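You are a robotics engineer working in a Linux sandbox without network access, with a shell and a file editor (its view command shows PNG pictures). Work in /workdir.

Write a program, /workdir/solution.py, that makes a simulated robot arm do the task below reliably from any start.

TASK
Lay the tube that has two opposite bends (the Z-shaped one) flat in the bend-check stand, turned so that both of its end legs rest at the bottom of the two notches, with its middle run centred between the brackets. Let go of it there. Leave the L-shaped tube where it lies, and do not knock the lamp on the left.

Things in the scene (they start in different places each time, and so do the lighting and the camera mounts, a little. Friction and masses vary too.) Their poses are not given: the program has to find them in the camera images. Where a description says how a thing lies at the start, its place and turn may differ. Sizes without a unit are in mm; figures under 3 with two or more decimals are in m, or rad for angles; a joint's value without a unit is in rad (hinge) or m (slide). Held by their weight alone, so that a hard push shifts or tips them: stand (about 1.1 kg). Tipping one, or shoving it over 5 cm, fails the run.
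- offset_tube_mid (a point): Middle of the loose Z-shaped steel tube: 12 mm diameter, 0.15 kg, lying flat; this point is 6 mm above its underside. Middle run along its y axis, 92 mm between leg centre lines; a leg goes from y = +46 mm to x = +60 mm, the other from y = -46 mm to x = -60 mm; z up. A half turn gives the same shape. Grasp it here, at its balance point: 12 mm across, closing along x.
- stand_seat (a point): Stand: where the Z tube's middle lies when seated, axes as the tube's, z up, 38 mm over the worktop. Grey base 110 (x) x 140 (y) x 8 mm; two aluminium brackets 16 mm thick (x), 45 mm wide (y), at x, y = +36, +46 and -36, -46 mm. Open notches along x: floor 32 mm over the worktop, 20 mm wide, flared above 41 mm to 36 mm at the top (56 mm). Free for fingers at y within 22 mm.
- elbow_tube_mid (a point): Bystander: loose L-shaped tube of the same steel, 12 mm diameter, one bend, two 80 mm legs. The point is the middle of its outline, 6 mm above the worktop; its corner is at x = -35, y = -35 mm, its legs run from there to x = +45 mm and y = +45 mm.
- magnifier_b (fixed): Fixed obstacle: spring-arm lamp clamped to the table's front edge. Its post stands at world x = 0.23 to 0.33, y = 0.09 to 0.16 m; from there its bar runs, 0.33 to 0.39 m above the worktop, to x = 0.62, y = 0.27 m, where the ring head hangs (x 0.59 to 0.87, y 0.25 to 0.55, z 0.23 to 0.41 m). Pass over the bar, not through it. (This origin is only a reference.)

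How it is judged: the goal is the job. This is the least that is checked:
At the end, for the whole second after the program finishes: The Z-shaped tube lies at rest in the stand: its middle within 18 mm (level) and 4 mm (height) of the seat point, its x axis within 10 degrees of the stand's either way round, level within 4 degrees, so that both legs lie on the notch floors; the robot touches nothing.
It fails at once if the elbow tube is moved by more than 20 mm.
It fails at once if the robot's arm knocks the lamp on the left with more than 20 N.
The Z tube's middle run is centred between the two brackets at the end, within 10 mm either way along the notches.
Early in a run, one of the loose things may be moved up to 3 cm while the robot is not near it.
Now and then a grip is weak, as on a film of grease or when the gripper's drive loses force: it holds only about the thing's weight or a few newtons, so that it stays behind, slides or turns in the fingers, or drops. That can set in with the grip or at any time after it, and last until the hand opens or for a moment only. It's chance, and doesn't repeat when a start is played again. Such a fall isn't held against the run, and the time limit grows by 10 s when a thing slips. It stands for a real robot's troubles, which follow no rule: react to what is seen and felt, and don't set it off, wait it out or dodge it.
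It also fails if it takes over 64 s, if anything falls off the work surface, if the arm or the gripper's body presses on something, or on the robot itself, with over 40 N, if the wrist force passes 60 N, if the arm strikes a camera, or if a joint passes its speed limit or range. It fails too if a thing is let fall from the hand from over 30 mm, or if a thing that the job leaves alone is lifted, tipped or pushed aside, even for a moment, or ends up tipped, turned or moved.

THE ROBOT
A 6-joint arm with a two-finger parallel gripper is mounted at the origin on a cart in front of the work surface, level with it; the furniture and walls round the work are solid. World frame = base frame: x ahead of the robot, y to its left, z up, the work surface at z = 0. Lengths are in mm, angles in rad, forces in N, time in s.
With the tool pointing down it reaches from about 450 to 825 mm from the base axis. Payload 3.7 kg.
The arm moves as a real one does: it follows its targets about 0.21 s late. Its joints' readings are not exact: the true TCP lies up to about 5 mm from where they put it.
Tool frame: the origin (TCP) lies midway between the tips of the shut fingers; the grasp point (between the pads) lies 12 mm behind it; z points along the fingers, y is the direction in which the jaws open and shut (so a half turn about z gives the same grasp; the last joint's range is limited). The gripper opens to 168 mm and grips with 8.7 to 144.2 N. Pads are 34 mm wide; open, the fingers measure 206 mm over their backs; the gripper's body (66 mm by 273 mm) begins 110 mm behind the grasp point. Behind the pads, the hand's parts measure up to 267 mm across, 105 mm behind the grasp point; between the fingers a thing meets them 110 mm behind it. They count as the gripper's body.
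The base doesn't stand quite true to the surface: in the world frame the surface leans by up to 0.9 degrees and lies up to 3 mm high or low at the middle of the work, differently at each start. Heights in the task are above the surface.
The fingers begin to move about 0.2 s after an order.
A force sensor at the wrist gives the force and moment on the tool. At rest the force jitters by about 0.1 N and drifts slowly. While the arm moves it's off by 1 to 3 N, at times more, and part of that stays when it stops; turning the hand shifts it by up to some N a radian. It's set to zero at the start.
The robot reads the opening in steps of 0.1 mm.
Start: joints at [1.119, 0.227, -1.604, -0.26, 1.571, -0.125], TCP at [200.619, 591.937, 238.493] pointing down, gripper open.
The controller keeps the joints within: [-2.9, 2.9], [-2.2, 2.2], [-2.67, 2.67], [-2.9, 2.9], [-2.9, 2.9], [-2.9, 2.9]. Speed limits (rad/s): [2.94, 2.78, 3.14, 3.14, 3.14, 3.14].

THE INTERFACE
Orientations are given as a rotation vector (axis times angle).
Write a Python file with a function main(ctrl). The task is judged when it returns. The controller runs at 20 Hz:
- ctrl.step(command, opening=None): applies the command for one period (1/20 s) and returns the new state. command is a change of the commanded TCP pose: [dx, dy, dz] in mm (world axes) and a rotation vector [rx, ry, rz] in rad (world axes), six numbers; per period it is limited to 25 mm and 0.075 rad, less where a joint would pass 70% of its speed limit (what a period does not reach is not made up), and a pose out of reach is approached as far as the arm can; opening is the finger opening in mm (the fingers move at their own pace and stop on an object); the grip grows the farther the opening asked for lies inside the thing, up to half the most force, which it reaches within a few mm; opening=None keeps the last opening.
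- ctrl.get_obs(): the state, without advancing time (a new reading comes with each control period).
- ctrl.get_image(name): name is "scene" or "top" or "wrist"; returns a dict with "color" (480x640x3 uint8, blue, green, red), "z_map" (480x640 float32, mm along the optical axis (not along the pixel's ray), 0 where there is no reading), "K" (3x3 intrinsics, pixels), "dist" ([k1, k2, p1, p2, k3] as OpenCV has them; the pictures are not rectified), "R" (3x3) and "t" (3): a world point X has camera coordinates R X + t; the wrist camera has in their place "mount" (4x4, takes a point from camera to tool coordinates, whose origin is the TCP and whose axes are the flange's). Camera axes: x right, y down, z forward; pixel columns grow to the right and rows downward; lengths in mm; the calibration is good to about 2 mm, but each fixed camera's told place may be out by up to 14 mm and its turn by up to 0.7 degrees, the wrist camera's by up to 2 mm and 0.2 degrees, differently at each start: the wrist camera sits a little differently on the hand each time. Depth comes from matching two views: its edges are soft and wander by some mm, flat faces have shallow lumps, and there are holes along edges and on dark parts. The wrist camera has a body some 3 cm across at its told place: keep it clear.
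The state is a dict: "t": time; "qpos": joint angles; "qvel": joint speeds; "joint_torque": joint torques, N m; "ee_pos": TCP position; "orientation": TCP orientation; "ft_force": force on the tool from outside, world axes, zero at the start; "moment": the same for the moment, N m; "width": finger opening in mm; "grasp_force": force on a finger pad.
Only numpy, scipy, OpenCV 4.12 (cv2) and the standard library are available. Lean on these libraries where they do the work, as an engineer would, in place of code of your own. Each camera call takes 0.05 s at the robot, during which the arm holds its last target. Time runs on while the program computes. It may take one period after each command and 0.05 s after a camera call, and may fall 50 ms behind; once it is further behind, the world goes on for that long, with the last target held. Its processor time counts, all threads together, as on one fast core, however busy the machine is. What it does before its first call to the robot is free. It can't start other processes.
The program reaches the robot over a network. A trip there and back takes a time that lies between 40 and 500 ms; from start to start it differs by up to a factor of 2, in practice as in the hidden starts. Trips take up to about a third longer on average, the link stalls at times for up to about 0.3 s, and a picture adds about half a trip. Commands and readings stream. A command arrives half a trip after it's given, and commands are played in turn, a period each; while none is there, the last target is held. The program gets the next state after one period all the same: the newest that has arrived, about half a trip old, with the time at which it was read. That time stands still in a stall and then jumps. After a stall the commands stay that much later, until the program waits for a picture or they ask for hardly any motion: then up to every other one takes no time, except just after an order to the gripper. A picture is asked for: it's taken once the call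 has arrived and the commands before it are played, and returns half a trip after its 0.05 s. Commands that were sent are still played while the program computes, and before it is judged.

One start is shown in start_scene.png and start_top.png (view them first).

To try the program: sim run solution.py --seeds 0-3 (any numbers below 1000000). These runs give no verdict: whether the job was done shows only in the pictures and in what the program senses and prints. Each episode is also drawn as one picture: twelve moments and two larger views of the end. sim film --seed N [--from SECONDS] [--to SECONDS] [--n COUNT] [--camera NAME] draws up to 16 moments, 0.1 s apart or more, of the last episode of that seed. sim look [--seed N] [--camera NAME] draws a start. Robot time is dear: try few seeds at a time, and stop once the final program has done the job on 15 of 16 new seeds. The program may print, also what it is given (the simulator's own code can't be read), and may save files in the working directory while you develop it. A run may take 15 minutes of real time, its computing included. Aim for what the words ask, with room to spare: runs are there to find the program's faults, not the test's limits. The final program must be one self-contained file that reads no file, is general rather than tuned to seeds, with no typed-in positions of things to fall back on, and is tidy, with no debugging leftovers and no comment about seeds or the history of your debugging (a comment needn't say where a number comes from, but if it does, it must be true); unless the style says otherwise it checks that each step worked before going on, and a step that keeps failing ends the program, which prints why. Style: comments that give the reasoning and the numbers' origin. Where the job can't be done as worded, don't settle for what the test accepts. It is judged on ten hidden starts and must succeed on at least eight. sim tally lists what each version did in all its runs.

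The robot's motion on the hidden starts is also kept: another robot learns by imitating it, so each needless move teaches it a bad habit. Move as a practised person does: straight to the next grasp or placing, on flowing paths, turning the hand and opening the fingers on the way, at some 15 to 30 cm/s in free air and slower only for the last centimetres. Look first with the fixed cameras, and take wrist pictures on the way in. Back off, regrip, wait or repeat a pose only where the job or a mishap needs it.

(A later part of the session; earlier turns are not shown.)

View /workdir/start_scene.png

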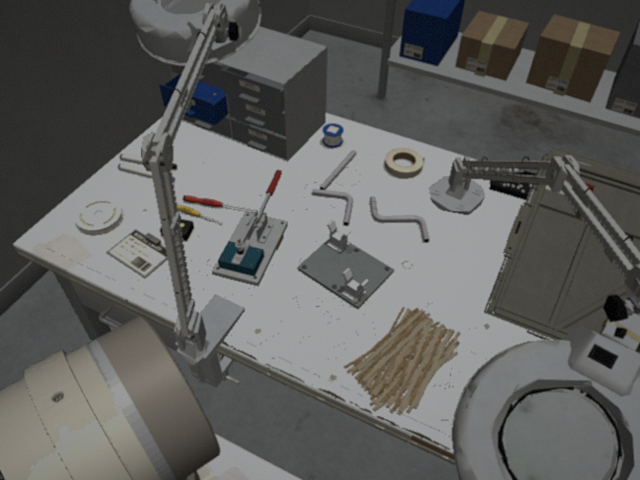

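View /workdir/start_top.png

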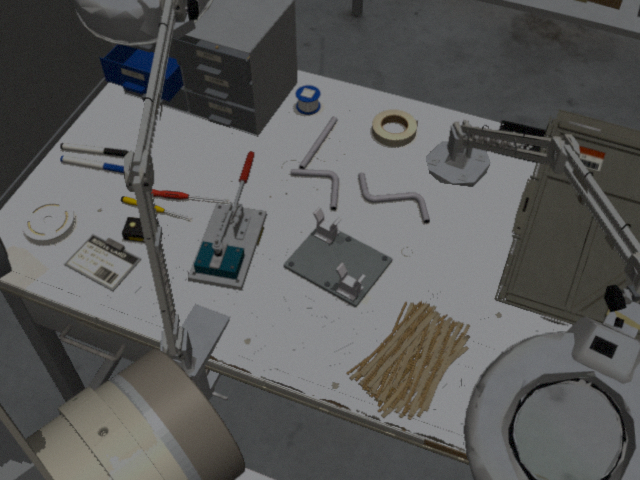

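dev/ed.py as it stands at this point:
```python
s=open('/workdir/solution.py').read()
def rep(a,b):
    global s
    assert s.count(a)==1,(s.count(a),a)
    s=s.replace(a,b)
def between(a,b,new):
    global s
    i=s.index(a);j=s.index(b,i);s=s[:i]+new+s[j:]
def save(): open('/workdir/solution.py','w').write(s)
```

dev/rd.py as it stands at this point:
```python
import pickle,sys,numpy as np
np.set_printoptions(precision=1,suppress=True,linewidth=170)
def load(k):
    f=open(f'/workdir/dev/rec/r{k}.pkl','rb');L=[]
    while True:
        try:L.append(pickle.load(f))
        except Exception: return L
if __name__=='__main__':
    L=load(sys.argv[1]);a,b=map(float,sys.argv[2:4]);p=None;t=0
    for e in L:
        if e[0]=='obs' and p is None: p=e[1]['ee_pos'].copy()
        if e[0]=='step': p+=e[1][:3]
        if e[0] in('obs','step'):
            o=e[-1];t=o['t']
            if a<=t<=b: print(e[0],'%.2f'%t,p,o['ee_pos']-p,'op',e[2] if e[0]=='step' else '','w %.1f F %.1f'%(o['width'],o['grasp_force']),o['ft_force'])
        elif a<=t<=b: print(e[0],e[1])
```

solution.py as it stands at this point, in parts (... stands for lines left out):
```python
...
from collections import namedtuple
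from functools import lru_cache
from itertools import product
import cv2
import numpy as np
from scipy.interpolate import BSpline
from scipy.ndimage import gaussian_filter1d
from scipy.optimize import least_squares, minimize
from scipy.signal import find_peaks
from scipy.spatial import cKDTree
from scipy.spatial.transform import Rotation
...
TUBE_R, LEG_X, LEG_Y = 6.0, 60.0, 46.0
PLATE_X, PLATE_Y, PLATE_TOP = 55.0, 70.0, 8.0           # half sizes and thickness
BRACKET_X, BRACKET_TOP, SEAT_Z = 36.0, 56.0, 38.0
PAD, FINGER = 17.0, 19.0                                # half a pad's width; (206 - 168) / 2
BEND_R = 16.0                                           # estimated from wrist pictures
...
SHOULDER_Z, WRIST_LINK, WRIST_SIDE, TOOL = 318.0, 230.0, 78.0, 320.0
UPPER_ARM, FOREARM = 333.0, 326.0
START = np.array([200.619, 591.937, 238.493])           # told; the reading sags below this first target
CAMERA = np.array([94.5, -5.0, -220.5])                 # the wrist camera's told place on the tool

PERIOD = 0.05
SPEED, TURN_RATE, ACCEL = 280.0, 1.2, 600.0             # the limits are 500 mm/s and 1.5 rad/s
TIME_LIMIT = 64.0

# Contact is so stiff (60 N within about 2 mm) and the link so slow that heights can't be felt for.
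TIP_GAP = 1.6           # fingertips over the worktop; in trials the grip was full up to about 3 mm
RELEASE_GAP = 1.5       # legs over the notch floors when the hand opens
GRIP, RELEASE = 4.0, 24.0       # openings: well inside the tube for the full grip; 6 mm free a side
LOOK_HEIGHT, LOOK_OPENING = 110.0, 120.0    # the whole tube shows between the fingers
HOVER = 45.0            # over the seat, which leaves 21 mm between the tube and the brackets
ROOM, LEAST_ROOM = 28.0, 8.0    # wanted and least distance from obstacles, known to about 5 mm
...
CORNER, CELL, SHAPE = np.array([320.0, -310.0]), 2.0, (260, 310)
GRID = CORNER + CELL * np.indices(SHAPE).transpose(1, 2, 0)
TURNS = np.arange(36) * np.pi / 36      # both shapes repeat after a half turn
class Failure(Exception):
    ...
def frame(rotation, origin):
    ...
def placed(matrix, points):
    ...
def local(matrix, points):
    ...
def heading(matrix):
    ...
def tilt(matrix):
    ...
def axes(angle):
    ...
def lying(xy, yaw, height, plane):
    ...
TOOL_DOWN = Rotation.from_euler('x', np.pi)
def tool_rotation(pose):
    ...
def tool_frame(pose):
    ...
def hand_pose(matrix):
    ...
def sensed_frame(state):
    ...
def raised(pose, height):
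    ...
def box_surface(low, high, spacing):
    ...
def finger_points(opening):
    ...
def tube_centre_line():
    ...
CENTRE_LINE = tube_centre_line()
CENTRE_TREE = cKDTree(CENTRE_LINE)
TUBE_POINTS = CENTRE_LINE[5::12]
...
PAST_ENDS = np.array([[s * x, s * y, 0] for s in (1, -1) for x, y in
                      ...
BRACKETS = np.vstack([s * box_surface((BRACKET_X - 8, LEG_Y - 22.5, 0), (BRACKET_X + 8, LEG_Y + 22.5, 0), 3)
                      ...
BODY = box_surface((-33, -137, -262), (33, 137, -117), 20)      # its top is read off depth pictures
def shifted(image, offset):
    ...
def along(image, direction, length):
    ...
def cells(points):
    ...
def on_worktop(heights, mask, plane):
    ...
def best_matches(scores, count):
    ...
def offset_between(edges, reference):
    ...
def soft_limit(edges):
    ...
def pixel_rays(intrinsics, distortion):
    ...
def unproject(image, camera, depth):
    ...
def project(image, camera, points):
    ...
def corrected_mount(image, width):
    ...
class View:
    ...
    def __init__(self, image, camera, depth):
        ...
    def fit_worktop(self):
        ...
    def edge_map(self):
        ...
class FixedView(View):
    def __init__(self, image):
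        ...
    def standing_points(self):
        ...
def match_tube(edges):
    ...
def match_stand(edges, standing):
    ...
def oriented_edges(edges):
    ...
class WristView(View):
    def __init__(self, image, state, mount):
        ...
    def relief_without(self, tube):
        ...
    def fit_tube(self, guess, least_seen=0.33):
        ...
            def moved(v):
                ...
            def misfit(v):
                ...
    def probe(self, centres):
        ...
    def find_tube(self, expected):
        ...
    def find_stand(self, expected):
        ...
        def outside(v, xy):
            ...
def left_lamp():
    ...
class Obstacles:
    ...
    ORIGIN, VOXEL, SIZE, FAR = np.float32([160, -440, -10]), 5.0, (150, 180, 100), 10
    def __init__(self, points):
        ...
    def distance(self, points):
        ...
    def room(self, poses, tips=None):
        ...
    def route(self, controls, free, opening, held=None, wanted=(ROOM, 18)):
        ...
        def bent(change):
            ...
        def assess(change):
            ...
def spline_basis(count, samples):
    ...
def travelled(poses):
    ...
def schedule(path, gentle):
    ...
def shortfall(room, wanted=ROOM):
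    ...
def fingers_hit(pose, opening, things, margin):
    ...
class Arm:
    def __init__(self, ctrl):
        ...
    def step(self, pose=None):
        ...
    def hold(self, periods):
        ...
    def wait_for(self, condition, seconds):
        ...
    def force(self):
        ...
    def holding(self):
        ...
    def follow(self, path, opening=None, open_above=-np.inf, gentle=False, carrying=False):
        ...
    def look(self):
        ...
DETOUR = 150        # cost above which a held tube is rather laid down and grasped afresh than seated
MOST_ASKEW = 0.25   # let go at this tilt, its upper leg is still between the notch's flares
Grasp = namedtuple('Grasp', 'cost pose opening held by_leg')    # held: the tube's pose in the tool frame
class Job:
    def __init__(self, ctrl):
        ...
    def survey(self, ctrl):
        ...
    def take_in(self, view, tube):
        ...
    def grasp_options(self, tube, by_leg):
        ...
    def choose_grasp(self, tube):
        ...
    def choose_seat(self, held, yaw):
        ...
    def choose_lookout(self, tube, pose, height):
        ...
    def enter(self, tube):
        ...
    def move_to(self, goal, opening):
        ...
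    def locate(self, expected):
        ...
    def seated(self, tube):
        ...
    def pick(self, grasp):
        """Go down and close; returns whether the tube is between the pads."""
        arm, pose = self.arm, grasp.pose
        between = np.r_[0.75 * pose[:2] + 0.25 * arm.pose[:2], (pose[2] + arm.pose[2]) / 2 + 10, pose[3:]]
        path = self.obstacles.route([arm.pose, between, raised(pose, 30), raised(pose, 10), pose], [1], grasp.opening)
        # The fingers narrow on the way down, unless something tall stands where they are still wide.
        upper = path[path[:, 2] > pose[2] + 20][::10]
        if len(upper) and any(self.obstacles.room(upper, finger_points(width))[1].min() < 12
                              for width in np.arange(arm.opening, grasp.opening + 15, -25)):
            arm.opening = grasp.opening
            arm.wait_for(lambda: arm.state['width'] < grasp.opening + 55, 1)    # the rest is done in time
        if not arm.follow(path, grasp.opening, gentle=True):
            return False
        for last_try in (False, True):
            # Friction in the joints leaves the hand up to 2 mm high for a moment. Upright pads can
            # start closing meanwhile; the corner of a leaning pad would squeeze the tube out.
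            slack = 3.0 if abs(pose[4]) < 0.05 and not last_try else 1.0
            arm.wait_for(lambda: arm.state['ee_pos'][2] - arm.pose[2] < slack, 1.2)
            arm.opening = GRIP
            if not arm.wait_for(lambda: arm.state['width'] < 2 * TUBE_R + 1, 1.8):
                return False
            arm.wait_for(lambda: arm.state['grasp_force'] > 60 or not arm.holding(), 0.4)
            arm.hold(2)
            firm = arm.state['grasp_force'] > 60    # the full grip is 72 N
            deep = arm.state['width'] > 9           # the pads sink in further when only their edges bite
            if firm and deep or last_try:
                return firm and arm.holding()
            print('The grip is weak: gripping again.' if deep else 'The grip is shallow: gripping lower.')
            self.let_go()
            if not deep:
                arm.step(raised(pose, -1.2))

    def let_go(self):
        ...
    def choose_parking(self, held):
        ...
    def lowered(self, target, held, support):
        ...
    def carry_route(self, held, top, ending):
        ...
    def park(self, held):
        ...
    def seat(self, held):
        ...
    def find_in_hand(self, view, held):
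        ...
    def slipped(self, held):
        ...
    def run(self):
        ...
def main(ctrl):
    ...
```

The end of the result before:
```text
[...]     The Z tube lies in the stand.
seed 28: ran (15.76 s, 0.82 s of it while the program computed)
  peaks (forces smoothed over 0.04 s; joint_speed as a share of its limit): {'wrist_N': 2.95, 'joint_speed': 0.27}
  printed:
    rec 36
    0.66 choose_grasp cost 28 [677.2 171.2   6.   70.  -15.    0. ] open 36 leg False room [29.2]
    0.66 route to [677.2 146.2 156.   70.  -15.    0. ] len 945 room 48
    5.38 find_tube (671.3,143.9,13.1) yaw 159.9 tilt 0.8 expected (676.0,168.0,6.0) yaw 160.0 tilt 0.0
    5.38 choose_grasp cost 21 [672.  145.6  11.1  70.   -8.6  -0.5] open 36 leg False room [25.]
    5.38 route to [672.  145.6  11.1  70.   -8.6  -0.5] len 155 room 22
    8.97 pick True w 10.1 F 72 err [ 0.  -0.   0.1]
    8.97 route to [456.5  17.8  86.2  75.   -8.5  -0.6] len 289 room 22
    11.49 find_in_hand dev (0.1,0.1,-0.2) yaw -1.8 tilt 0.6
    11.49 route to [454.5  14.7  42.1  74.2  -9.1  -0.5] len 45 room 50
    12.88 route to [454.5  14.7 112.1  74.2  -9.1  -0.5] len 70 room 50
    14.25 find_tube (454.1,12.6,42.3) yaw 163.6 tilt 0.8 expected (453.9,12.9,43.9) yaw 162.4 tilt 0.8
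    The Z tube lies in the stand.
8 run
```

```bash
cd /workdir; python3 dev/rd.py 30 16.4 17.0 | cut -c1-120;python3 dev/rd.py 31 8.9 9.5 | cut -c1-120; python3 - <<'E'
import sys; sys.path.insert(0,'/workdir/dev')
from ed import *
between("        # The fingers narrow on the way down","        if not arm.follow(path, grasp.opening, gentle=True):",'''        # The fingers narrow on the way down, with a head start if they would still be wide beside something tall.
        poses = path[np.searchsorted(travelled(path), schedule(path, True)).clip(max=len(path) - 1)]
        widths = np.arange(arm.opening + 15, grasp.opening + 15, -FINGER_SPEED * PERIOD)
        head_start = 0
        while any(self.obstacles.room(p[None], finger_points(w))[1] < 10 for p, w in zip(poses, widths[head_start:])):
            head_start += 2
        arm.opening = grasp.opening
        arm.hold(head_start)
''')
rep("arm.follow(path, grasp.opening, gentle=True)","arm.follow(path, gentle=True)")
rep("TIME_LIMIT = 64.0\n","FINGER_SPEED = 150.0                                    # of the opening, measured\nTIME_LIMIT = 64.0\n")
save()
E
cat solution.py | sed -n '395,900p'; awk 'length>125' solution.py | wc -l
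```

```text
step 16.43 [620.7 -60.2   1.4] [0.3 0.4 0.7] op 4.0 w 10.7 F 72.2 [-0.4 -0.   1.6]
step 16.48 [620.7 -60.2   1.4] [0.3 0.4 0.7] op 4.0 w 10.5 F 72.1 [-0.9 -0.   1.7]
step 16.52 [620.7 -60.2   1.4] [0.3 0.4 0.7] op 4.0 w 10.5 F 72.1 [-0.8  0.1  1.6]
msg 16.52 pick True w 10.5 F 72 err [ 0.1 -0.   0.1]
msg 16.52 route to [471.4 -46.   78.6  72.7   0.1  -0.7] len 214 room 40
step 16.57 [620.7 -60.2   2.9] [ 0.3  0.4 -0.8] op 4.0 w 10.5 F 72.1 [-0.7  0.   1.7]
step 16.64 [620.7 -60.2   5.9] [ 0.3  0.4 -3.9] op 4.0 w 10.9 F 22.8 [-0.   0.2  0.2]
step 16.69 [620.7 -60.2   5.9] [ 0.3  0.4 -3.9] op 24.0 w 11.7 F 6.1 [ 0.5 -0.1  0.6]
step 16.73 [620.7 -60.2   5.9] [ 0.3  0.4 -3.9] op 24.0 w 11.7 F 5.0 [ 0.4 -0.1  0.6]
step 16.79 [620.7 -60.2   5.9] [ 0.3  0.4 -3.9] op 24.0 w 11.7 F 4.8 [ 0.5 -0.1  0.5]
step 16.84 [620.7 -60.2   5.9] [ 0.3  0.4 -3.9] op 24.0 w 11.7 F 4.8 [ 0.5 -0.1  0.5]
step 16.89 [620.7 -60.2   5.9] [ 0.1  0.4 -3.9] op 24.0 w 11.7 F 4.8 [ 0.8 -0.  -0.4]
step 16.94 [620.7 -60.2   5.9] [-0.2  0.5 -3.5] op 24.0 w 11.7 F 4.8 [ 0.4 -0.  -1.1]
step 16.99 [620.7 -60.2   5.9] [-0.3  0.5 -2.5] op 24.0 w 11.7 F 4.8 [-0.2 -0.1 -1. ]
step 8.93 [ 549.9 -168.2    4.1] [0.2 0.3 0.6] op 4.0 w 10.9 F 72.1 [-0.4  0.9  1.2]
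step 8.98 [ 549.9 -168.2    4.1] [0.2 0.3 0.6] op 4.0 w 10.9 F 72.1 [-0.3  0.9  1.2]
msg 8.98 pick True w 10.9 F 72 err [ 0.  -0.1  0.1]
msg 8.98 route to [573.9 -58.9   5.8  65.    0.   -0.6] len 238 room 49
step 9.03 [ 549.9 -168.2    5.6] [ 0.2  0.3 -0.9] op 4.0 w 10.9 F 72.1 [-0.4  0.9  1.4]
step 9.08 [ 549.9 -168.2    8.6] [ 0.2  0.3 -3.9] op 4.0 w 11.2 F 37.5 [-0.2  0.2 -1. ]
step 9.13 [ 549.9 -168.2    8.6] [ 0.2  0.3 -3.9] op 24.0 w 11.4 F 27.7 [ 0.2 -0.1  0.7]
step 9.18 [ 549.9 -168.2    8.6] [ 0.2  0.3 -3.9] op 24.0 w 11.5 F 26.7 [-0.5  0.1  1. ]
step 9.22 [ 549.9 -168.2    8.6] [ 0.2  0.3 -3.9] op 24.0 w 11.5 F 26.5 [-0.3  0.1  1.1]
step 9.28 [ 549.9 -168.2    8.6] [ 0.2  0.3 -3.9] op 24.0 w 11.5 F 26.5 [ 0.1 -0.1  0.4]
step 9.32 [ 549.9 -168.2    8.6] [-0.1  0.4 -3.9] op 24.0 w 11.5 F 26.5 [-0.   0.2 -1.6]
step 9.38 [ 549.9 -168.2    8.6] [-0.5  0.6 -3.1] op 24.0 w 11.5 F 26.5 [-0.3  0.1 -2.1]
step 9.40 [ 549.9 -168.2    8.6] [-0.4  0.5 -2.7] op 24.0 w 11.5 F 26.5 [-0.6  0.1 -1.6]
step 9.40 [ 549.9 -168.2    8.6] [-0.4  0.5 -2.7] op 24.0 w 11.5 F 26.5 [-0.6  0.1 -1.6]
step 9.40 [ 549.9 -168.2    8.6] [-0.4  0.5 -2.7] op 24.0 w 11.5 F 26.5 [-0.6  0.1 -1.6]
        there, missing = self.probe(placed(tube, TUBE_POINTS))
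        runs_on = self.probe(placed(tube, PAST_ENDS))[0]
        fits = there.mean() >= least_seen and missing.sum() <= 2 and runs_on.reshape(2, 4)[:, :2].sum(1).max() < 2
        # Seen nearly whole, it is the Z tube even if another one touches one of its ends.
        whole = there.mean() > 0.8 and not missing.any() and runs_on.sum() <= 2
        return tube if fits or whole else None

    def probe(self, centres):
        """For points on a supposed centre line: is a tube seen there; does the camera see past?"""
        pixels, depth = project(self.image, self.camera, centres)
        sample = lambda image: cv2.remap(image, pixels[None], None, cv2.INTER_NEAREST)[0]
        gap = sample(self.depth) - (depth - TUBE_R)
        seen = sample(self.valid.astype(np.uint8)) > 0
        return seen & (abs(gap) < 4), seen & (gap > 6)

    def find_tube(self, expected):
        """Search the whole picture for the Z tube, which may be lying on top of other things."""
        kernel = np.ones((11, 11), np.uint8)
        ground = cv2.dilate(cv2.erode(np.where(self.known, self.relief, np.float32(500)), kernel), kernel)
        narrow = (self.relief - ground > 6) | (self.relief > 8.5) & (self.relief < 14) & (ground < 4)
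        evidence = np.where(self.known, np.where(narrow, 1, -1), 0).astype(np.float32)
        scores = []
        for turn in TURNS:
            rotation = np.array(axes(turn))
            scores.append(sum(shifted(evidence, p) for p in TUBE_POINTS[::2, :2] @ rotation)
                          - sum(shifted(evidence, p) for p in PAST_ENDS[:, :2] @ rotation) / 2)
        guesses = []
        for _, xy, yaw in best_matches(scores, 4):
            line = placed(lying(xy, yaw, 0, self.plane), TUBE_POINTS)
            seen = narrow[cells(line)]
            if seen.sum() >= 8:
                design = np.c_[TUBE_POINTS[seen, :2], np.ones(seen.sum())]
                a, b, c = np.linalg.lstsq(design, self.relief[cells(line)][seen] - TUBE_R, rcond=None)[0]
                lean = Rotation.from_rotvec(np.arctan([b, -a, 0])).as_matrix()
                guesses.append(lying(xy, yaw, c, self.plane) @ frame(lean, 0))
        for guess in guesses + [expected]:
            # A half-hidden L looks like a half-hidden Z, so far from the expected place ask to see more.
            tube = self.fit_tube(guess, 0.33 if np.linalg.norm(guess[:2, 3] - expected[:2, 3]) < 55 else 0.7)
            if tube is not None:
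                height = tube[2, 3] - tube[:2, 3] @ self.plane[:2] - self.plane[2]
                if height < TUBE_R + 2.5 and tilt(tube) < 0.07:     # then the worktop tells best
                    return lying(tube[:2, 3], heading(tube), TUBE_R, self.plane)
                return tube
        return None

    def find_stand(self, expected):
        """Fit the outline of the stand's base within 44 mm of where it is expected, or return None."""
        plate = self.known * np.select([self.relief < 3, self.relief < 11], [-1, 1], 0).astype(np.float32)
        rim = np.array([(s * PLATE_X, t, s, 0) for s in (1, -1) for t in range(-63, 64, 9)]
                       + [(t, s * PLATE_Y, 0, s) for s in (1, -1) for t in range(-45, 46, 9)])
        shifts = np.array(list(product(range(-44, 45, 4), repeat=2)))
        options = []
        for yaw in heading(expected) + np.radians([0, -4, 4, -8, 8, -12, 12]):
            rotation = np.array(axes(yaw))
            edge, outward = expected[:2, 3] + shifts[:, None] + rim[:, :2] @ rotation, 5 * rim[:, 2:] @ rotation
            score = ((plate[cells(edge - outward)] > 0) & (plate[cells(edge + outward)] < 0)).sum(1)
            options.append((score.max(), *(expected[:2, 3] + shifts[score.argmax()]), yaw))
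        start = np.array(max(options, key=lambda option: option[0])[1:])

        def outside(v, xy):
            return abs((xy - v[:2]) @ np.array(axes(v[2])).T) - (PLATE_X, PLATE_Y)

        low = (self.valid & (self.height < 10))[::2, ::2]
        xy, height = self.points[::2, ::2, :2][low], self.height[::2, ::2][low]
        near = abs(outside(start, xy).max(1)) < 8
        xy, height = xy[near], height[near]
        if len(xy) < 300:
            return None
        fit = least_squares(lambda v: PLATE_TOP / (1 + np.exp(np.minimum(outside(v, xy).max(1), 30))) - height,
                            start, loss='cauchy', x_scale=(1, 1, 0.02), max_nfev=15)
        stand = lying(fit.x[:2], fit.x[2], SEAT_Z, self.plane)
        on_step = outside(fit.x, xy[(abs(height - PLATE_TOP / 2) < 2) & (abs(fit.fun) < 2)])
        both_ways = min((on_step[:, 0] > on_step[:, 1]).sum(), (on_step[:, 0] < on_step[:, 1]).sum()) > 15
        brackets = self.relief[cells(placed(stand, BRACKETS))]
        return stand if both_ways and (brackets > 25).sum() > 15 and np.median(abs(fit.fun)) < 1.5 else None


# ---------------------------------------------------------------- obstacles and paths

def left_lamp():
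    """The lamp's bar and ring head as the task gives them; the fixed cameras see only part of the head."""
    angle = np.linspace(0, 2 * np.pi, 200)
    ring = [np.c_[730 + 140 * np.cos(angle), 400 + 150 * np.sin(angle), z + 0 * angle] for z in range(230, 411, 5)]
    return np.vstack(ring + [np.linspace((280, 125, z), (620, 270, z), 80) for z in range(330, 391, 5)])


class Obstacles:
    """Distance to the nearest obstacle point on a grid, and what it means for the robot."""
    ORIGIN, VOXEL, SIZE, FAR = np.float32([160, -440, -10]), 5.0, (150, 180, 100), 10

    def __init__(self, points):
        index = np.round((points - self.ORIGIN) / self.VOXEL).astype(int)
        index = index[((index >= 0) & (index < self.SIZE)).all(1)]
        free = np.ones(np.roll(self.SIZE, 1), np.uint8)
        free[index[:, 2], index[:, 0], index[:, 1]] = 0
        # OpenCV's transform layer by layer, then across layers: far quicker than one in 3-D.
        layers = np.array([cv2.distanceTransform(layer, cv2.DIST_L2, 5) for layer in free])
        layers = np.round(np.minimum(layers, self.FAR) ** 2).astype(np.uint8)
        squared = layers.copy()
        for k in range(1, self.FAR):
            np.minimum(squared[k:], layers[:-k] + k * k, out=squared[k:])
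            np.minimum(squared[:-k], layers[k:] + k * k, out=squared[:-k])
        squared[-1] = squared[:, [0, -1]] = squared[:, :, [0, -1]] = self.FAR ** 2
        self.squared = squared

    def distance(self, points):
        """Least distance over the last but one axis, up to 50 mm."""
        index = ((points - self.ORIGIN) / self.VOXEL + 0.5).astype(np.int32)
        flat = np.ravel_multi_index((index[..., 2], index[..., 0], index[..., 1]), self.squared.shape, 'clip')
        return self.VOXEL * np.sqrt(self.squared.take(flat).min(-1).astype(float))

    def room(self, poses, tips=None):
        """Clearance of body, camera and arm at each pose (negative if out of reach), and of `tips`."""
        rotation, tcp = tool_rotation(poses).as_matrix(), poses[:, None, :3]
        carried = lambda points: points @ rotation.transpose(0, 2, 1) + tcp
        wrist = tcp - TOOL * rotation[:, None, :, 2]
        swing = np.arctan2(wrist[..., 1], wrist[..., 0]) - np.arcsin(WRIST_SIDE / np.hypot(wrist[..., 0], wrist[..., 1]))
        left = np.stack([-np.sin(swing), np.cos(swing), 0 * swing], -1)
        link = np.cross(rotation[:, None, :, 2], left)
        link /= np.linalg.norm(link, axis=-1, keepdims=True)
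        joint4 = wrist - WRIST_LINK * link - WRIST_SIDE * left
        span = joint4 - (0, 0, SHOULDER_Z)
        reach = np.linalg.norm(span, axis=-1, keepdims=True)
        ahead = np.clip((UPPER_ARM ** 2 - FOREARM ** 2 + reach ** 2) / (2 * reach), 0, UPPER_ARM)
        elbow = (0, 0, SHOULDER_Z) + (ahead * span + np.sqrt(UPPER_ARM ** 2 - ahead ** 2) * np.cross(span, left)) / reach
        # The links are tubes round their axes; sample their surfaces all the way round.
        up = np.cross(link, left)
        ring = np.linspace(0, 2 * np.pi, 10, endpoint=False)[:, None]
        shell = lambda centre, u, v, radius: centre + radius * (np.cos(ring) * u + np.sin(ring) * v)
        arm = [shell(wrist - d * link, left, up, 42) for d in range(-40, 200, 26)]
        arm += [shell(joint4 + d * left, link, up, 47) for d in range(-75, 126, 25)]
        arm += [shell(elbow + d * left, link, up, 62) for d in (0, 50, 100, 150)]
        arm += [shell(joint4 + f * (elbow - joint4), left, up, 50) for f in np.arange(0.15, 0.9, 0.1)]
        room = np.minimum(self.distance(np.concatenate(arm + [carried(BODY)], 1)),
                          self.distance(carried(CAMERA + box_surface((-16,) * 3, (16,) * 3, 40))))
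        # The elbow's limit of 2.67 rad allows no less than 154 mm; the last joint's is 2.9 rad.
        within = np.minimum.reduce([reach[:, 0, 0] - 160, 645 - reach[:, 0, 0],
                                    200 * (2.8 - abs(swing[:, 0] - poses[:, 3]))])
        room = np.where(within < 0, within - 10, room)
        return room if tips is None else (room, self.distance(carried(tips)))

    def route(self, controls, free, opening, held=None, wanted=(ROOM, 18)):
        """A smooth path along control poses; those numbered in `free` give way to obstacles."""
        tips, controls = finger_points(opening), np.array(controls)
        if held is not None:
            tips = np.vstack([tips, placed(held, TUBE_POINTS - (0, 0, TUBE_R))])
        basis = spline_basis(len(controls), 36)
        at_ends = self.room(controls[[0, -1]], tips)

        def bent(change):
            result = controls.copy()
            result[free, :4] += change.reshape(-1, 4) * (1, 1, 1, TURN_RATE / SPEED)
            return result

        def assess(change):
            poses = basis @ bent(change)
            done = travelled(poses)
            lack = 0
            for room, ends, want in zip(self.room(poses, tips), at_ends, wanted):
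                # Where a path must start or end in a tight place, it is asked to open out gradually.
                want = np.minimum(want, np.minimum(ends[0] + 0.2 * done, ends[1] + 0.2 * (done[-1] - done)) - 3)
                lack += np.maximum(want - room, 0) ** 2 @ np.gradient(done) / 20
            return lack, done[-1] + 0.2 * np.linalg.norm(change) + 2 * lack

        change = np.zeros(4 * len(free))
        if free and assess(change)[0] > 10:
            pushes = [np.tile([*push, 0], len(free)) for push in product((0, -50, 50), (0, -70, 70), (0, 40))]
            change = min(pushes, key=lambda push: assess(push)[1])
            simplex = change + np.vstack([0 * change, 30 * np.eye(len(change))])
            change = minimize(lambda c: assess(c)[1], change, method='Nelder-Mead',
                              options={'initial_simplex': simplex, 'maxfev': 25 * len(change), 'xatol': 3, 'fatol': 3}).x
        path = spline_basis(len(controls), 300) @ bent(change)
        least = self.room(path[::5]).min()
        if least < min(LEAST_ROOM, at_ends[0].min() - 3):
            raise Failure(f'no free path to {np.round(controls[-1, :3])}: {least:.0f} mm of room')
        return path


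def spline_basis(count, samples):
    """Quadratic B-spline: it keeps exactly to a line through its last three control points."""
    knots = np.r_[0, 0, np.linspace(0, 1, count - 1), 1, 1]
    return BSpline.design_matrix(np.linspace(0, 1, samples), knots, 2).toarray()


def travelled(poses):
    """Distance along a path, with turning counted as the travel that takes as long."""
    steps = np.diff(poses, axis=0)
    length = np.maximum(np.linalg.norm(steps[:, :3], axis=1), np.linalg.norm(steps[:, 3:], axis=1) * SPEED / TURN_RATE)
    return np.r_[0, np.cumsum(length + 1e-6)]


def schedule(path, gentle):
    """How far along a path to be in each period: brisk, easing into bends and into the end."""
    done = travelled(path)
    left = done[-1] - done
    bend = np.linalg.norm(np.gradient(np.gradient(path[:, :3], done, axis=0), done, axis=0), axis=1)
    limit = np.minimum(SPEED, np.sqrt(1.5 * ACCEL / (bend + 1e-6)))
    limit = np.minimum(limit, 14 + 4 * left if gentle else 25 + 7 * left) ** 2
    limit[0] = 15 ** 2
    limit = np.minimum.accumulate(limit - 2 * ACCEL * done) + 2 * ACCEL * done
    speed = np.sqrt(np.minimum.accumulate((limit - 2 * ACCEL * left)[::-1])[::-1] + 2 * ACCEL * left)
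    times = np.r_[0, np.cumsum(2 * np.diff(done) / (speed[1:] + speed[:-1]))]
    return np.interp(np.arange(PERIOD, times[-1] + PERIOD, PERIOD), times, done)


def shortfall(room, wanted=ROOM):
    """Cost of a clearance: nothing when it is ample, steeply more as it runs out."""
< truncated lines 237-289 >
...unexpected contact.
        """
        done = travelled(path)
        at = lambda mark: np.array([np.interp(mark, done, column) for column in path.T])
        # The sensor is off by a few newtons in motion, so it takes 15 N to tell a contact.
        most_force, last = max(15, self.force() + 8), 0
        for mark in schedule(path, gentle):
            if opening is not None and self.pose[2] > open_above:
                self.opening = opening
            self.step(at(mark))
            # A grip that fades while the tube has barely left the worktop is best given up at once.
            fading = carrying and path[0, 2] < 30 and mark < 12 and self.state['grasp_force'] < 50
            lost = fading or carrying and not self.holding()
            touched = self.force() > most_force
            if lost:
                self.opening = RELEASE      # shut fingers must not come down on a fallen tube
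            if lost or touched:
                if fading:
                    stops = []
                elif touched or gentle:
                    stops = mark - min(mark, 15) * np.array([0.3, 0.6, 0.85, 1])
                else:
                    stops = mark + (mark - last) * np.cumsum([0.8, 0.6, 0.4, 0.2])
                for stop in stops:
                    self.step(at(stop))
                return False
            last = mark
        if opening is not None:
            self.opening = opening
        return True

    def look(self):
        """A wrist picture. Its pose is read only afterwards, so the lagging arm must have come to rest."""
        self.hold(6)
        if not self.wait_for(lambda: np.linalg.norm(self.state['ee_pos'] - self.pose[:3]) < 2.5
                             and abs(self.state['width'] - self.opening) < 12, 2):
            raise Failure('the arm does not reach its target')
        image = self.ctrl.get_image('wrist')
        self.state = self.ctrl.get_obs()
        self.free_force = self.state['ft_force']
        if self.mount is None:
            self.mount = corrected_mount(image, self.state['width'])
        return WristView(image, self.state, self.mount)


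# ---------------------------------------------------------------- the job

DETOUR = 150        # cost above which a held tube is rather laid down and grasped afresh than seated
MOST_ASKEW = 0.25   # let go at this tilt, its upper leg is still between the notch's flares

Grasp = namedtuple('Grasp', 'cost pose opening held by_leg')    # held: the tube's pose in the tool frame


class Job:
    def __init__(self, ctrl):
        self.survey(ctrl)
        self.arm = Arm(ctrl)
        self.deadline = TIME_LIMIT - 8      # a pick and place takes about 8 s
        self.things = None                  # the tops of other things, as the wrist camera has seen them
        self.relief, self.known = np.zeros(SHAPE), np.zeros(SHAPE, bool)

    def survey(self, ctrl):
        """Find the tube, the stand and the obstacles with the fixed cameras."""
        views = [FixedView(image) for image in [ctrl.get_image('top'), ctrl.get_image('scene')]]
        edges = [view.edge_map() for view in views]
        # The two cameras' errors are independent: split their difference.
        difference = offset_between(*map(soft_limit, edges))
        half = CELL * np.round(difference / 2 / CELL)
        rest = half - difference
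        self.edges = (shifted(edges[0], half) + shifted(edges[1], rest)) / 2
        standing = np.vstack([view.standing_points() - [*shift, 0] for view, shift in zip(views, (half, rest))])
        standing = standing[(standing[:, 0] > 215) & (abs(standing[:, 1]) < 460)]     # not the robot itself
        oriented = oriented_edges(self.edges)
        score, xy, yaw = match_stand(oriented, standing[abs(standing[:, 1]) < 300])
        if score < 0.5:
            raise Failure('the stand does not show in the fixed cameras')
        self.plane = np.zeros(3)
        self.stand = lying(xy, yaw, SEAT_Z, self.plane)
        self.candidates = [lying(xy, yaw, TUBE_R, self.plane) for _, xy, yaw in match_tube(oriented)]
        standing = standing[np.unique(standing // 5 @ (1, 1e3, 1e6), return_index=True)[1]]
        self.standing = standing[cKDTree(standing).query(standing, 8, distance_upper_bound=11)[0][:, -1] < 11]
        self.obstacles = Obstacles(np.vstack([self.standing, left_lamp()]))

    def take_in(self, view, tube):
        """Update the worktop, the obstacles and the stand from a wrist picture."""
        if self.edges is not None:
            # The fixed cameras are out by up to 2 cm. Line their map up with the first wrist picture,
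            # leaving out the tube, which may have been moved meanwhile.
            edges = view.edge_map()
            mask = np.zeros(SHAPE, np.uint8)
            mask[cells(placed(tube, CENTRE_LINE))] = 1
            edges[cv2.dilate(mask, np.ones((13, 13), np.uint8)) > 0] = 0
            shift = offset_between(soft_limit(edges), soft_limit(self.edges))
            self.standing[:, :2] += shift
            self.standing[:, 2] += self.standing[:, :2] @ view.plane[:2] + view.plane[2]
            self.stand = lying(self.stand[:2, 3] + shift, heading(self.stand), SEAT_Z, view.plane)
            self.edges = None
        self.plane = view.plane
        self.relief[view.known] = view.relief_without(tube)[view.known]
        self.known |= view.known
        self.things = on_worktop(self.relief, self.relief > 4.5, self.plane)
        stand = view.find_stand(self.stand)
        self.stand = self.stand if stand is None else stand
        self.obstacles = Obstacles(np.vstack([self.standing, left_lamp(), self.things, placed(self.stand, BRACKETS)]))
        taken = np.ones(SHAPE, np.uint8)
        taken[cells(self.things)] = 0
        self.spare = CELL * cv2.distanceTransform(taken, cv2.DIST_L2, 5) - TUBE_R   # round a tube's centre line

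    def grasp_options(self, tube, by_leg):
        """Grasps with their cost in awkwardness: leaning, drawing the tube in, holding it off-centre."""
        if by_leg:
            spots, direction = [(s * (LEG_X - 20), s * LEG_Y, 0) for s in (1, -1)], tube[:3, 0]
            stances, draws = [(lean, 0) for lean in (0, -8, 8, -15, 15)], (0,)
        else:
            # Sliding along the run is limited by the 22 mm that the brackets leave free for the pads.
            spots, direction = [(0, 0, 0)], tube[:3, 1]
            stances = [(0, slide) for slide in (0, -5, 5)] + [(lean, 0) for lean in (-8, 8, -15, 15, -22, 22)]
            draws = (0, -15, 15, -30, 30, -45, 45)
        yaws = np.arctan2(direction[1], direction[0]) + np.pi * np.array([-1, 0, 1])
        options = []
        for spot, yaw in product(placed(tube, np.array(spots)), yaws[abs(yaws) < np.pi]):
            x, y = axes(yaw)
            height = spot[2] - spot[:2] @ self.plane[:2] - self.plane[2]
            depths, rolls = (TUBE_R - TIP_GAP,), (0,)
            if height > PLATE_TOP + 2:
                # A tube that fell on something is not drawn along it, but may be taken deeper, and
                # the hand can take up part of its tilt.
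                depths, draws = (7, TUBE_R - TIP_GAP, 3), (0,)
                rolls = (0, -0.3, 0.3) if height > 22 else (0,)
            for (lean, slide), draw, depth, roll in product(stances, draws, depths, rolls):
                pitch = np.radians(lean)
                # A leaning pad reaches down with one corner: lift it by as much, and shift it back
                # so that the finger will still fit between the brackets.
                xy = spot[:2] + (draw + depth * roll) * y + (slide - 13 * pitch) * x
                z = xy @ self.plane[:2] + self.plane[2] + height - depth + PAD * abs(np.sin(pitch))
                pose = np.array([*xy, z, yaw, pitch - self.plane[:2] @ x, roll + self.plane[:2] @ y])
                drawn_in = frame(tube[:3, :3], tube[:3, 3] + [*(draw * y), 0])
                cost = (abs(lean) + 0.05 * lean ** 2 + 0.7 * abs(draw) + abs(slide) + 30 * abs(roll)
                        + 3 * (depths[0] - depth) + 60 * by_leg)
                options.append(Grasp(cost, pose, 36 + 2 * abs(draw), np.linalg.inv(tool_frame(pose)) @ drawn_in, by_leg))
        return options

    def choose_grasp(self, tube):
        """The least awkward grasp that has room at the tube and, if it is the last, at the stand."""
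        best = None
        for grasp in sorted(self.grasp_options(tube, False) + self.grasp_options(tube, True), key=lambda g: g.cost):
            if best is not None and grasp.cost > best.cost:
                break
            cost = grasp.cost + (3 if self.things is None else 12) * abs(grasp.pose[3] - self.arm.pose[3])
            cost += shortfall(self.obstacles.room(np.array([grasp.pose, raised(grasp.pose, 30)])).min())
            if cost > (1000 if best is None else best.cost):
                continue
            # After a leg there is more turning to do, best begun from the middle of the last joint's range.
            cost += 5 * abs(grasp.pose[3]) if grasp.by_leg else min(self.choose_seat(grasp.held, grasp.pose[3])[0], DETOUR)
            if self.things is not None:
                things = self.things[np.linalg.norm(self.things[:, :2] - grasp.pose[:2], axis=1) < 110]
                if fingers_hit(grasp.pose, grasp.opening, things, 6):
                    grasp = grasp._replace(opening=grasp.opening - 12)
                    cost += 8 + 15 * fingers_hit(grasp.pose, grasp.opening, things, 5)
                    cost += 1000 * fingers_hit(grasp.pose, grasp.opening, things, 2)
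                sweep = np.linspace(placed(tube, TUBE_POINTS), placed(tool_frame(grasp.pose) @ grasp.held, TUBE_POINTS), 8)
                if np.linalg.norm(sweep[-1] - sweep[0]) > 1:
                    spare = self.spare[cells(sweep)].min(1)
                    cost += 1000 * (spare[1:].min() < min(7, spare[0]) or not self.known[cells(sweep)].mean() > 0.9)
            if best is None or cost < best.cost:
                best = grasp._replace(cost=cost)
        if best is None or best.cost > 1000:
            raise Failure('there is no room to grasp the tube')
        return best

    def choose_seat(self, held, yaw):
        """Cost and hand pose for seating the held tube, the better way round."""
        poses = np.array([self.lowered(self.stand @ np.diag([s, s, 1, 1]), held, BRACKET_X + 8) for s in (1, -1)])
        room = self.obstacles.room(np.vstack([poses, raised(poses, HOVER)])).reshape(2, 2).min(0)
        askew = np.array([tilt(np.linalg.inv(self.stand) @ tool_frame(pose) @ held) for pose in poses])
        costs = shortfall(room) + 5 * abs(poses[:, 3] - yaw) + 40 * abs(poses[:, 5]) + DETOUR * askew / MOST_ASKEW
        return costs.min(), poses[costs.argmin()]

    def choose_lookout(self, tube, pose, height):
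        """A roomy pose above `pose`, as near to it as may be, from which the tube shows."""
        offsets = np.array([(x, y, z, 0, 0, 0) for x, y, z in product(range(-100, 101, 25), range(-125, 126, 25), (0, -25, 40))])
        poses = raised(pose, height) + offsets
        ahead = np.einsum('ij,ni->nj', tool_rotation(pose).as_matrix(), tube[:3, 3] - poses[:, :3])
        off_centre = np.linalg.norm(ahead[:, :2] - (25, 0), axis=1)
        costs = 0.1 * np.linalg.norm(offsets, axis=1) + 0.4 * np.maximum(off_centre - 45, 0) + 8 * (offsets[:, 2] < 0)
        best = (np.inf, None)
        for batch in np.array_split(costs.argsort(), 12):
            if costs[batch[0]] > best[0]:
                break
            total = costs[batch] + shortfall(self.obstacles.room(poses[batch]), 45 if self.things is None else ROOM)
            best = min(best, (total.min(), batch[total.argmin()]))
        return poses[best[1]]

    def enter(self, tube):
        """From the start in one sweep over the lamp's bar and down to a lookout over the tube."""
        arm = self.arm
        goal = self.choose_lookout(tube, self.choose_grasp(tube).pose, LOOK_HEIGHT)
        # Cross the bar (390 mm high) where the arm reaches well and the ring head is still far off.
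        crossing, onward = np.array([515, 225, 455]), np.array([62, -85, 0])
        corners = [crossing - 1.3 * onward, crossing + 1.1 * onward, goal[:3] + (-25, -0.3 * goal[1], 130)]
        controls = [np.r_[xyz, (1 - f) * arm.pose[3:] + f * goal[3:]] for xyz, f in zip(corners, (0.4, 0.7, 1))]
        path = self.obstacles.route([arm.pose, *controls, goal], [2, 3], LOOK_OPENING, wanted=(42, 42))
        if not arm.follow(path, LOOK_OPENING):
            raise Failure('the hand met something on the way in')

    def move_to(self, goal, opening):
        """Free the fingers upwards, then go to a pose."""
        arm = self.arm
        free_above = self.stand[2, 3] + HOVER - 15      # over the brackets and the bench's other tools
        if arm.pose[2] < free_above:
            clear = raised(arm.pose, 30)
            path = self.obstacles.route([arm.pose, raised(arm.pose, 10), clear, (clear + goal) / 2, goal], [3], arm.opening)
        else:
            path = self.obstacles.route([arm.pose, (arm.pose + goal) / 2, goal], [1], opening)
        if not arm.follow(path, opening, free_above):
            raise Failure('the empty hand met something')

    def locate(self, expected):
        """Find the tube from where the hand is; failing that, from other likely places."""
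        for retry in range(4):
            view = self.arm.look()
            tube = view.find_tube(expected)
            if tube is not None:
                return view, tube
            if retry == 1 and self.things is None:
                expected = self.candidates[1]
            elif retry == 2:
                expected = frame(np.eye(3), (expected[:3, 3] + self.stand[:3, 3]) / 2)
            above = np.r_[expected[:2, 3], 0, self.arm.pose[3] / 2 ** retry, 0, 0]
            self.move_to(self.choose_lookout(expected, above, 190 + 25 * retry), 168)
        raise Failure('the Z tube does not show in the wrist pictures')

    def seated(self, tube):
        """Whether the tube lies in the notches, well inside the task's limits."""
        relative = np.linalg.inv(self.stand) @ tube
        return ((abs(relative[:3, 3]) < (7, 8, 3)).all() and abs(relative[1, 0]) < np.sin(np.radians(8))
                and tilt(relative) < np.radians(3.3))

    def pick(self, grasp):
        """Go down and close; returns whether the tube is between the pads."""
        arm, pose = self.arm, grasp.pose
        between = np.r_[0.75 * pose[:2] + 0.25 * arm.pose[:2], (pose[2] + arm.pose[2]) / 2 + 10, pose[3:]]
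        path = self.obstacles.route([arm.pose, between, raised(pose, 30), raised(pose, 10), pose], [1], grasp.opening)
        # The fingers narrow on the way down, with a head start if they would still be wide beside something tall.
        poses = path[np.searchsorted(travelled(path), schedule(path, True)).clip(max=len(path) - 1)]
        widths = np.arange(arm.opening + 15, grasp.opening + 15, -FINGER_SPEED * PERIOD)
        head_start = 0
1
```

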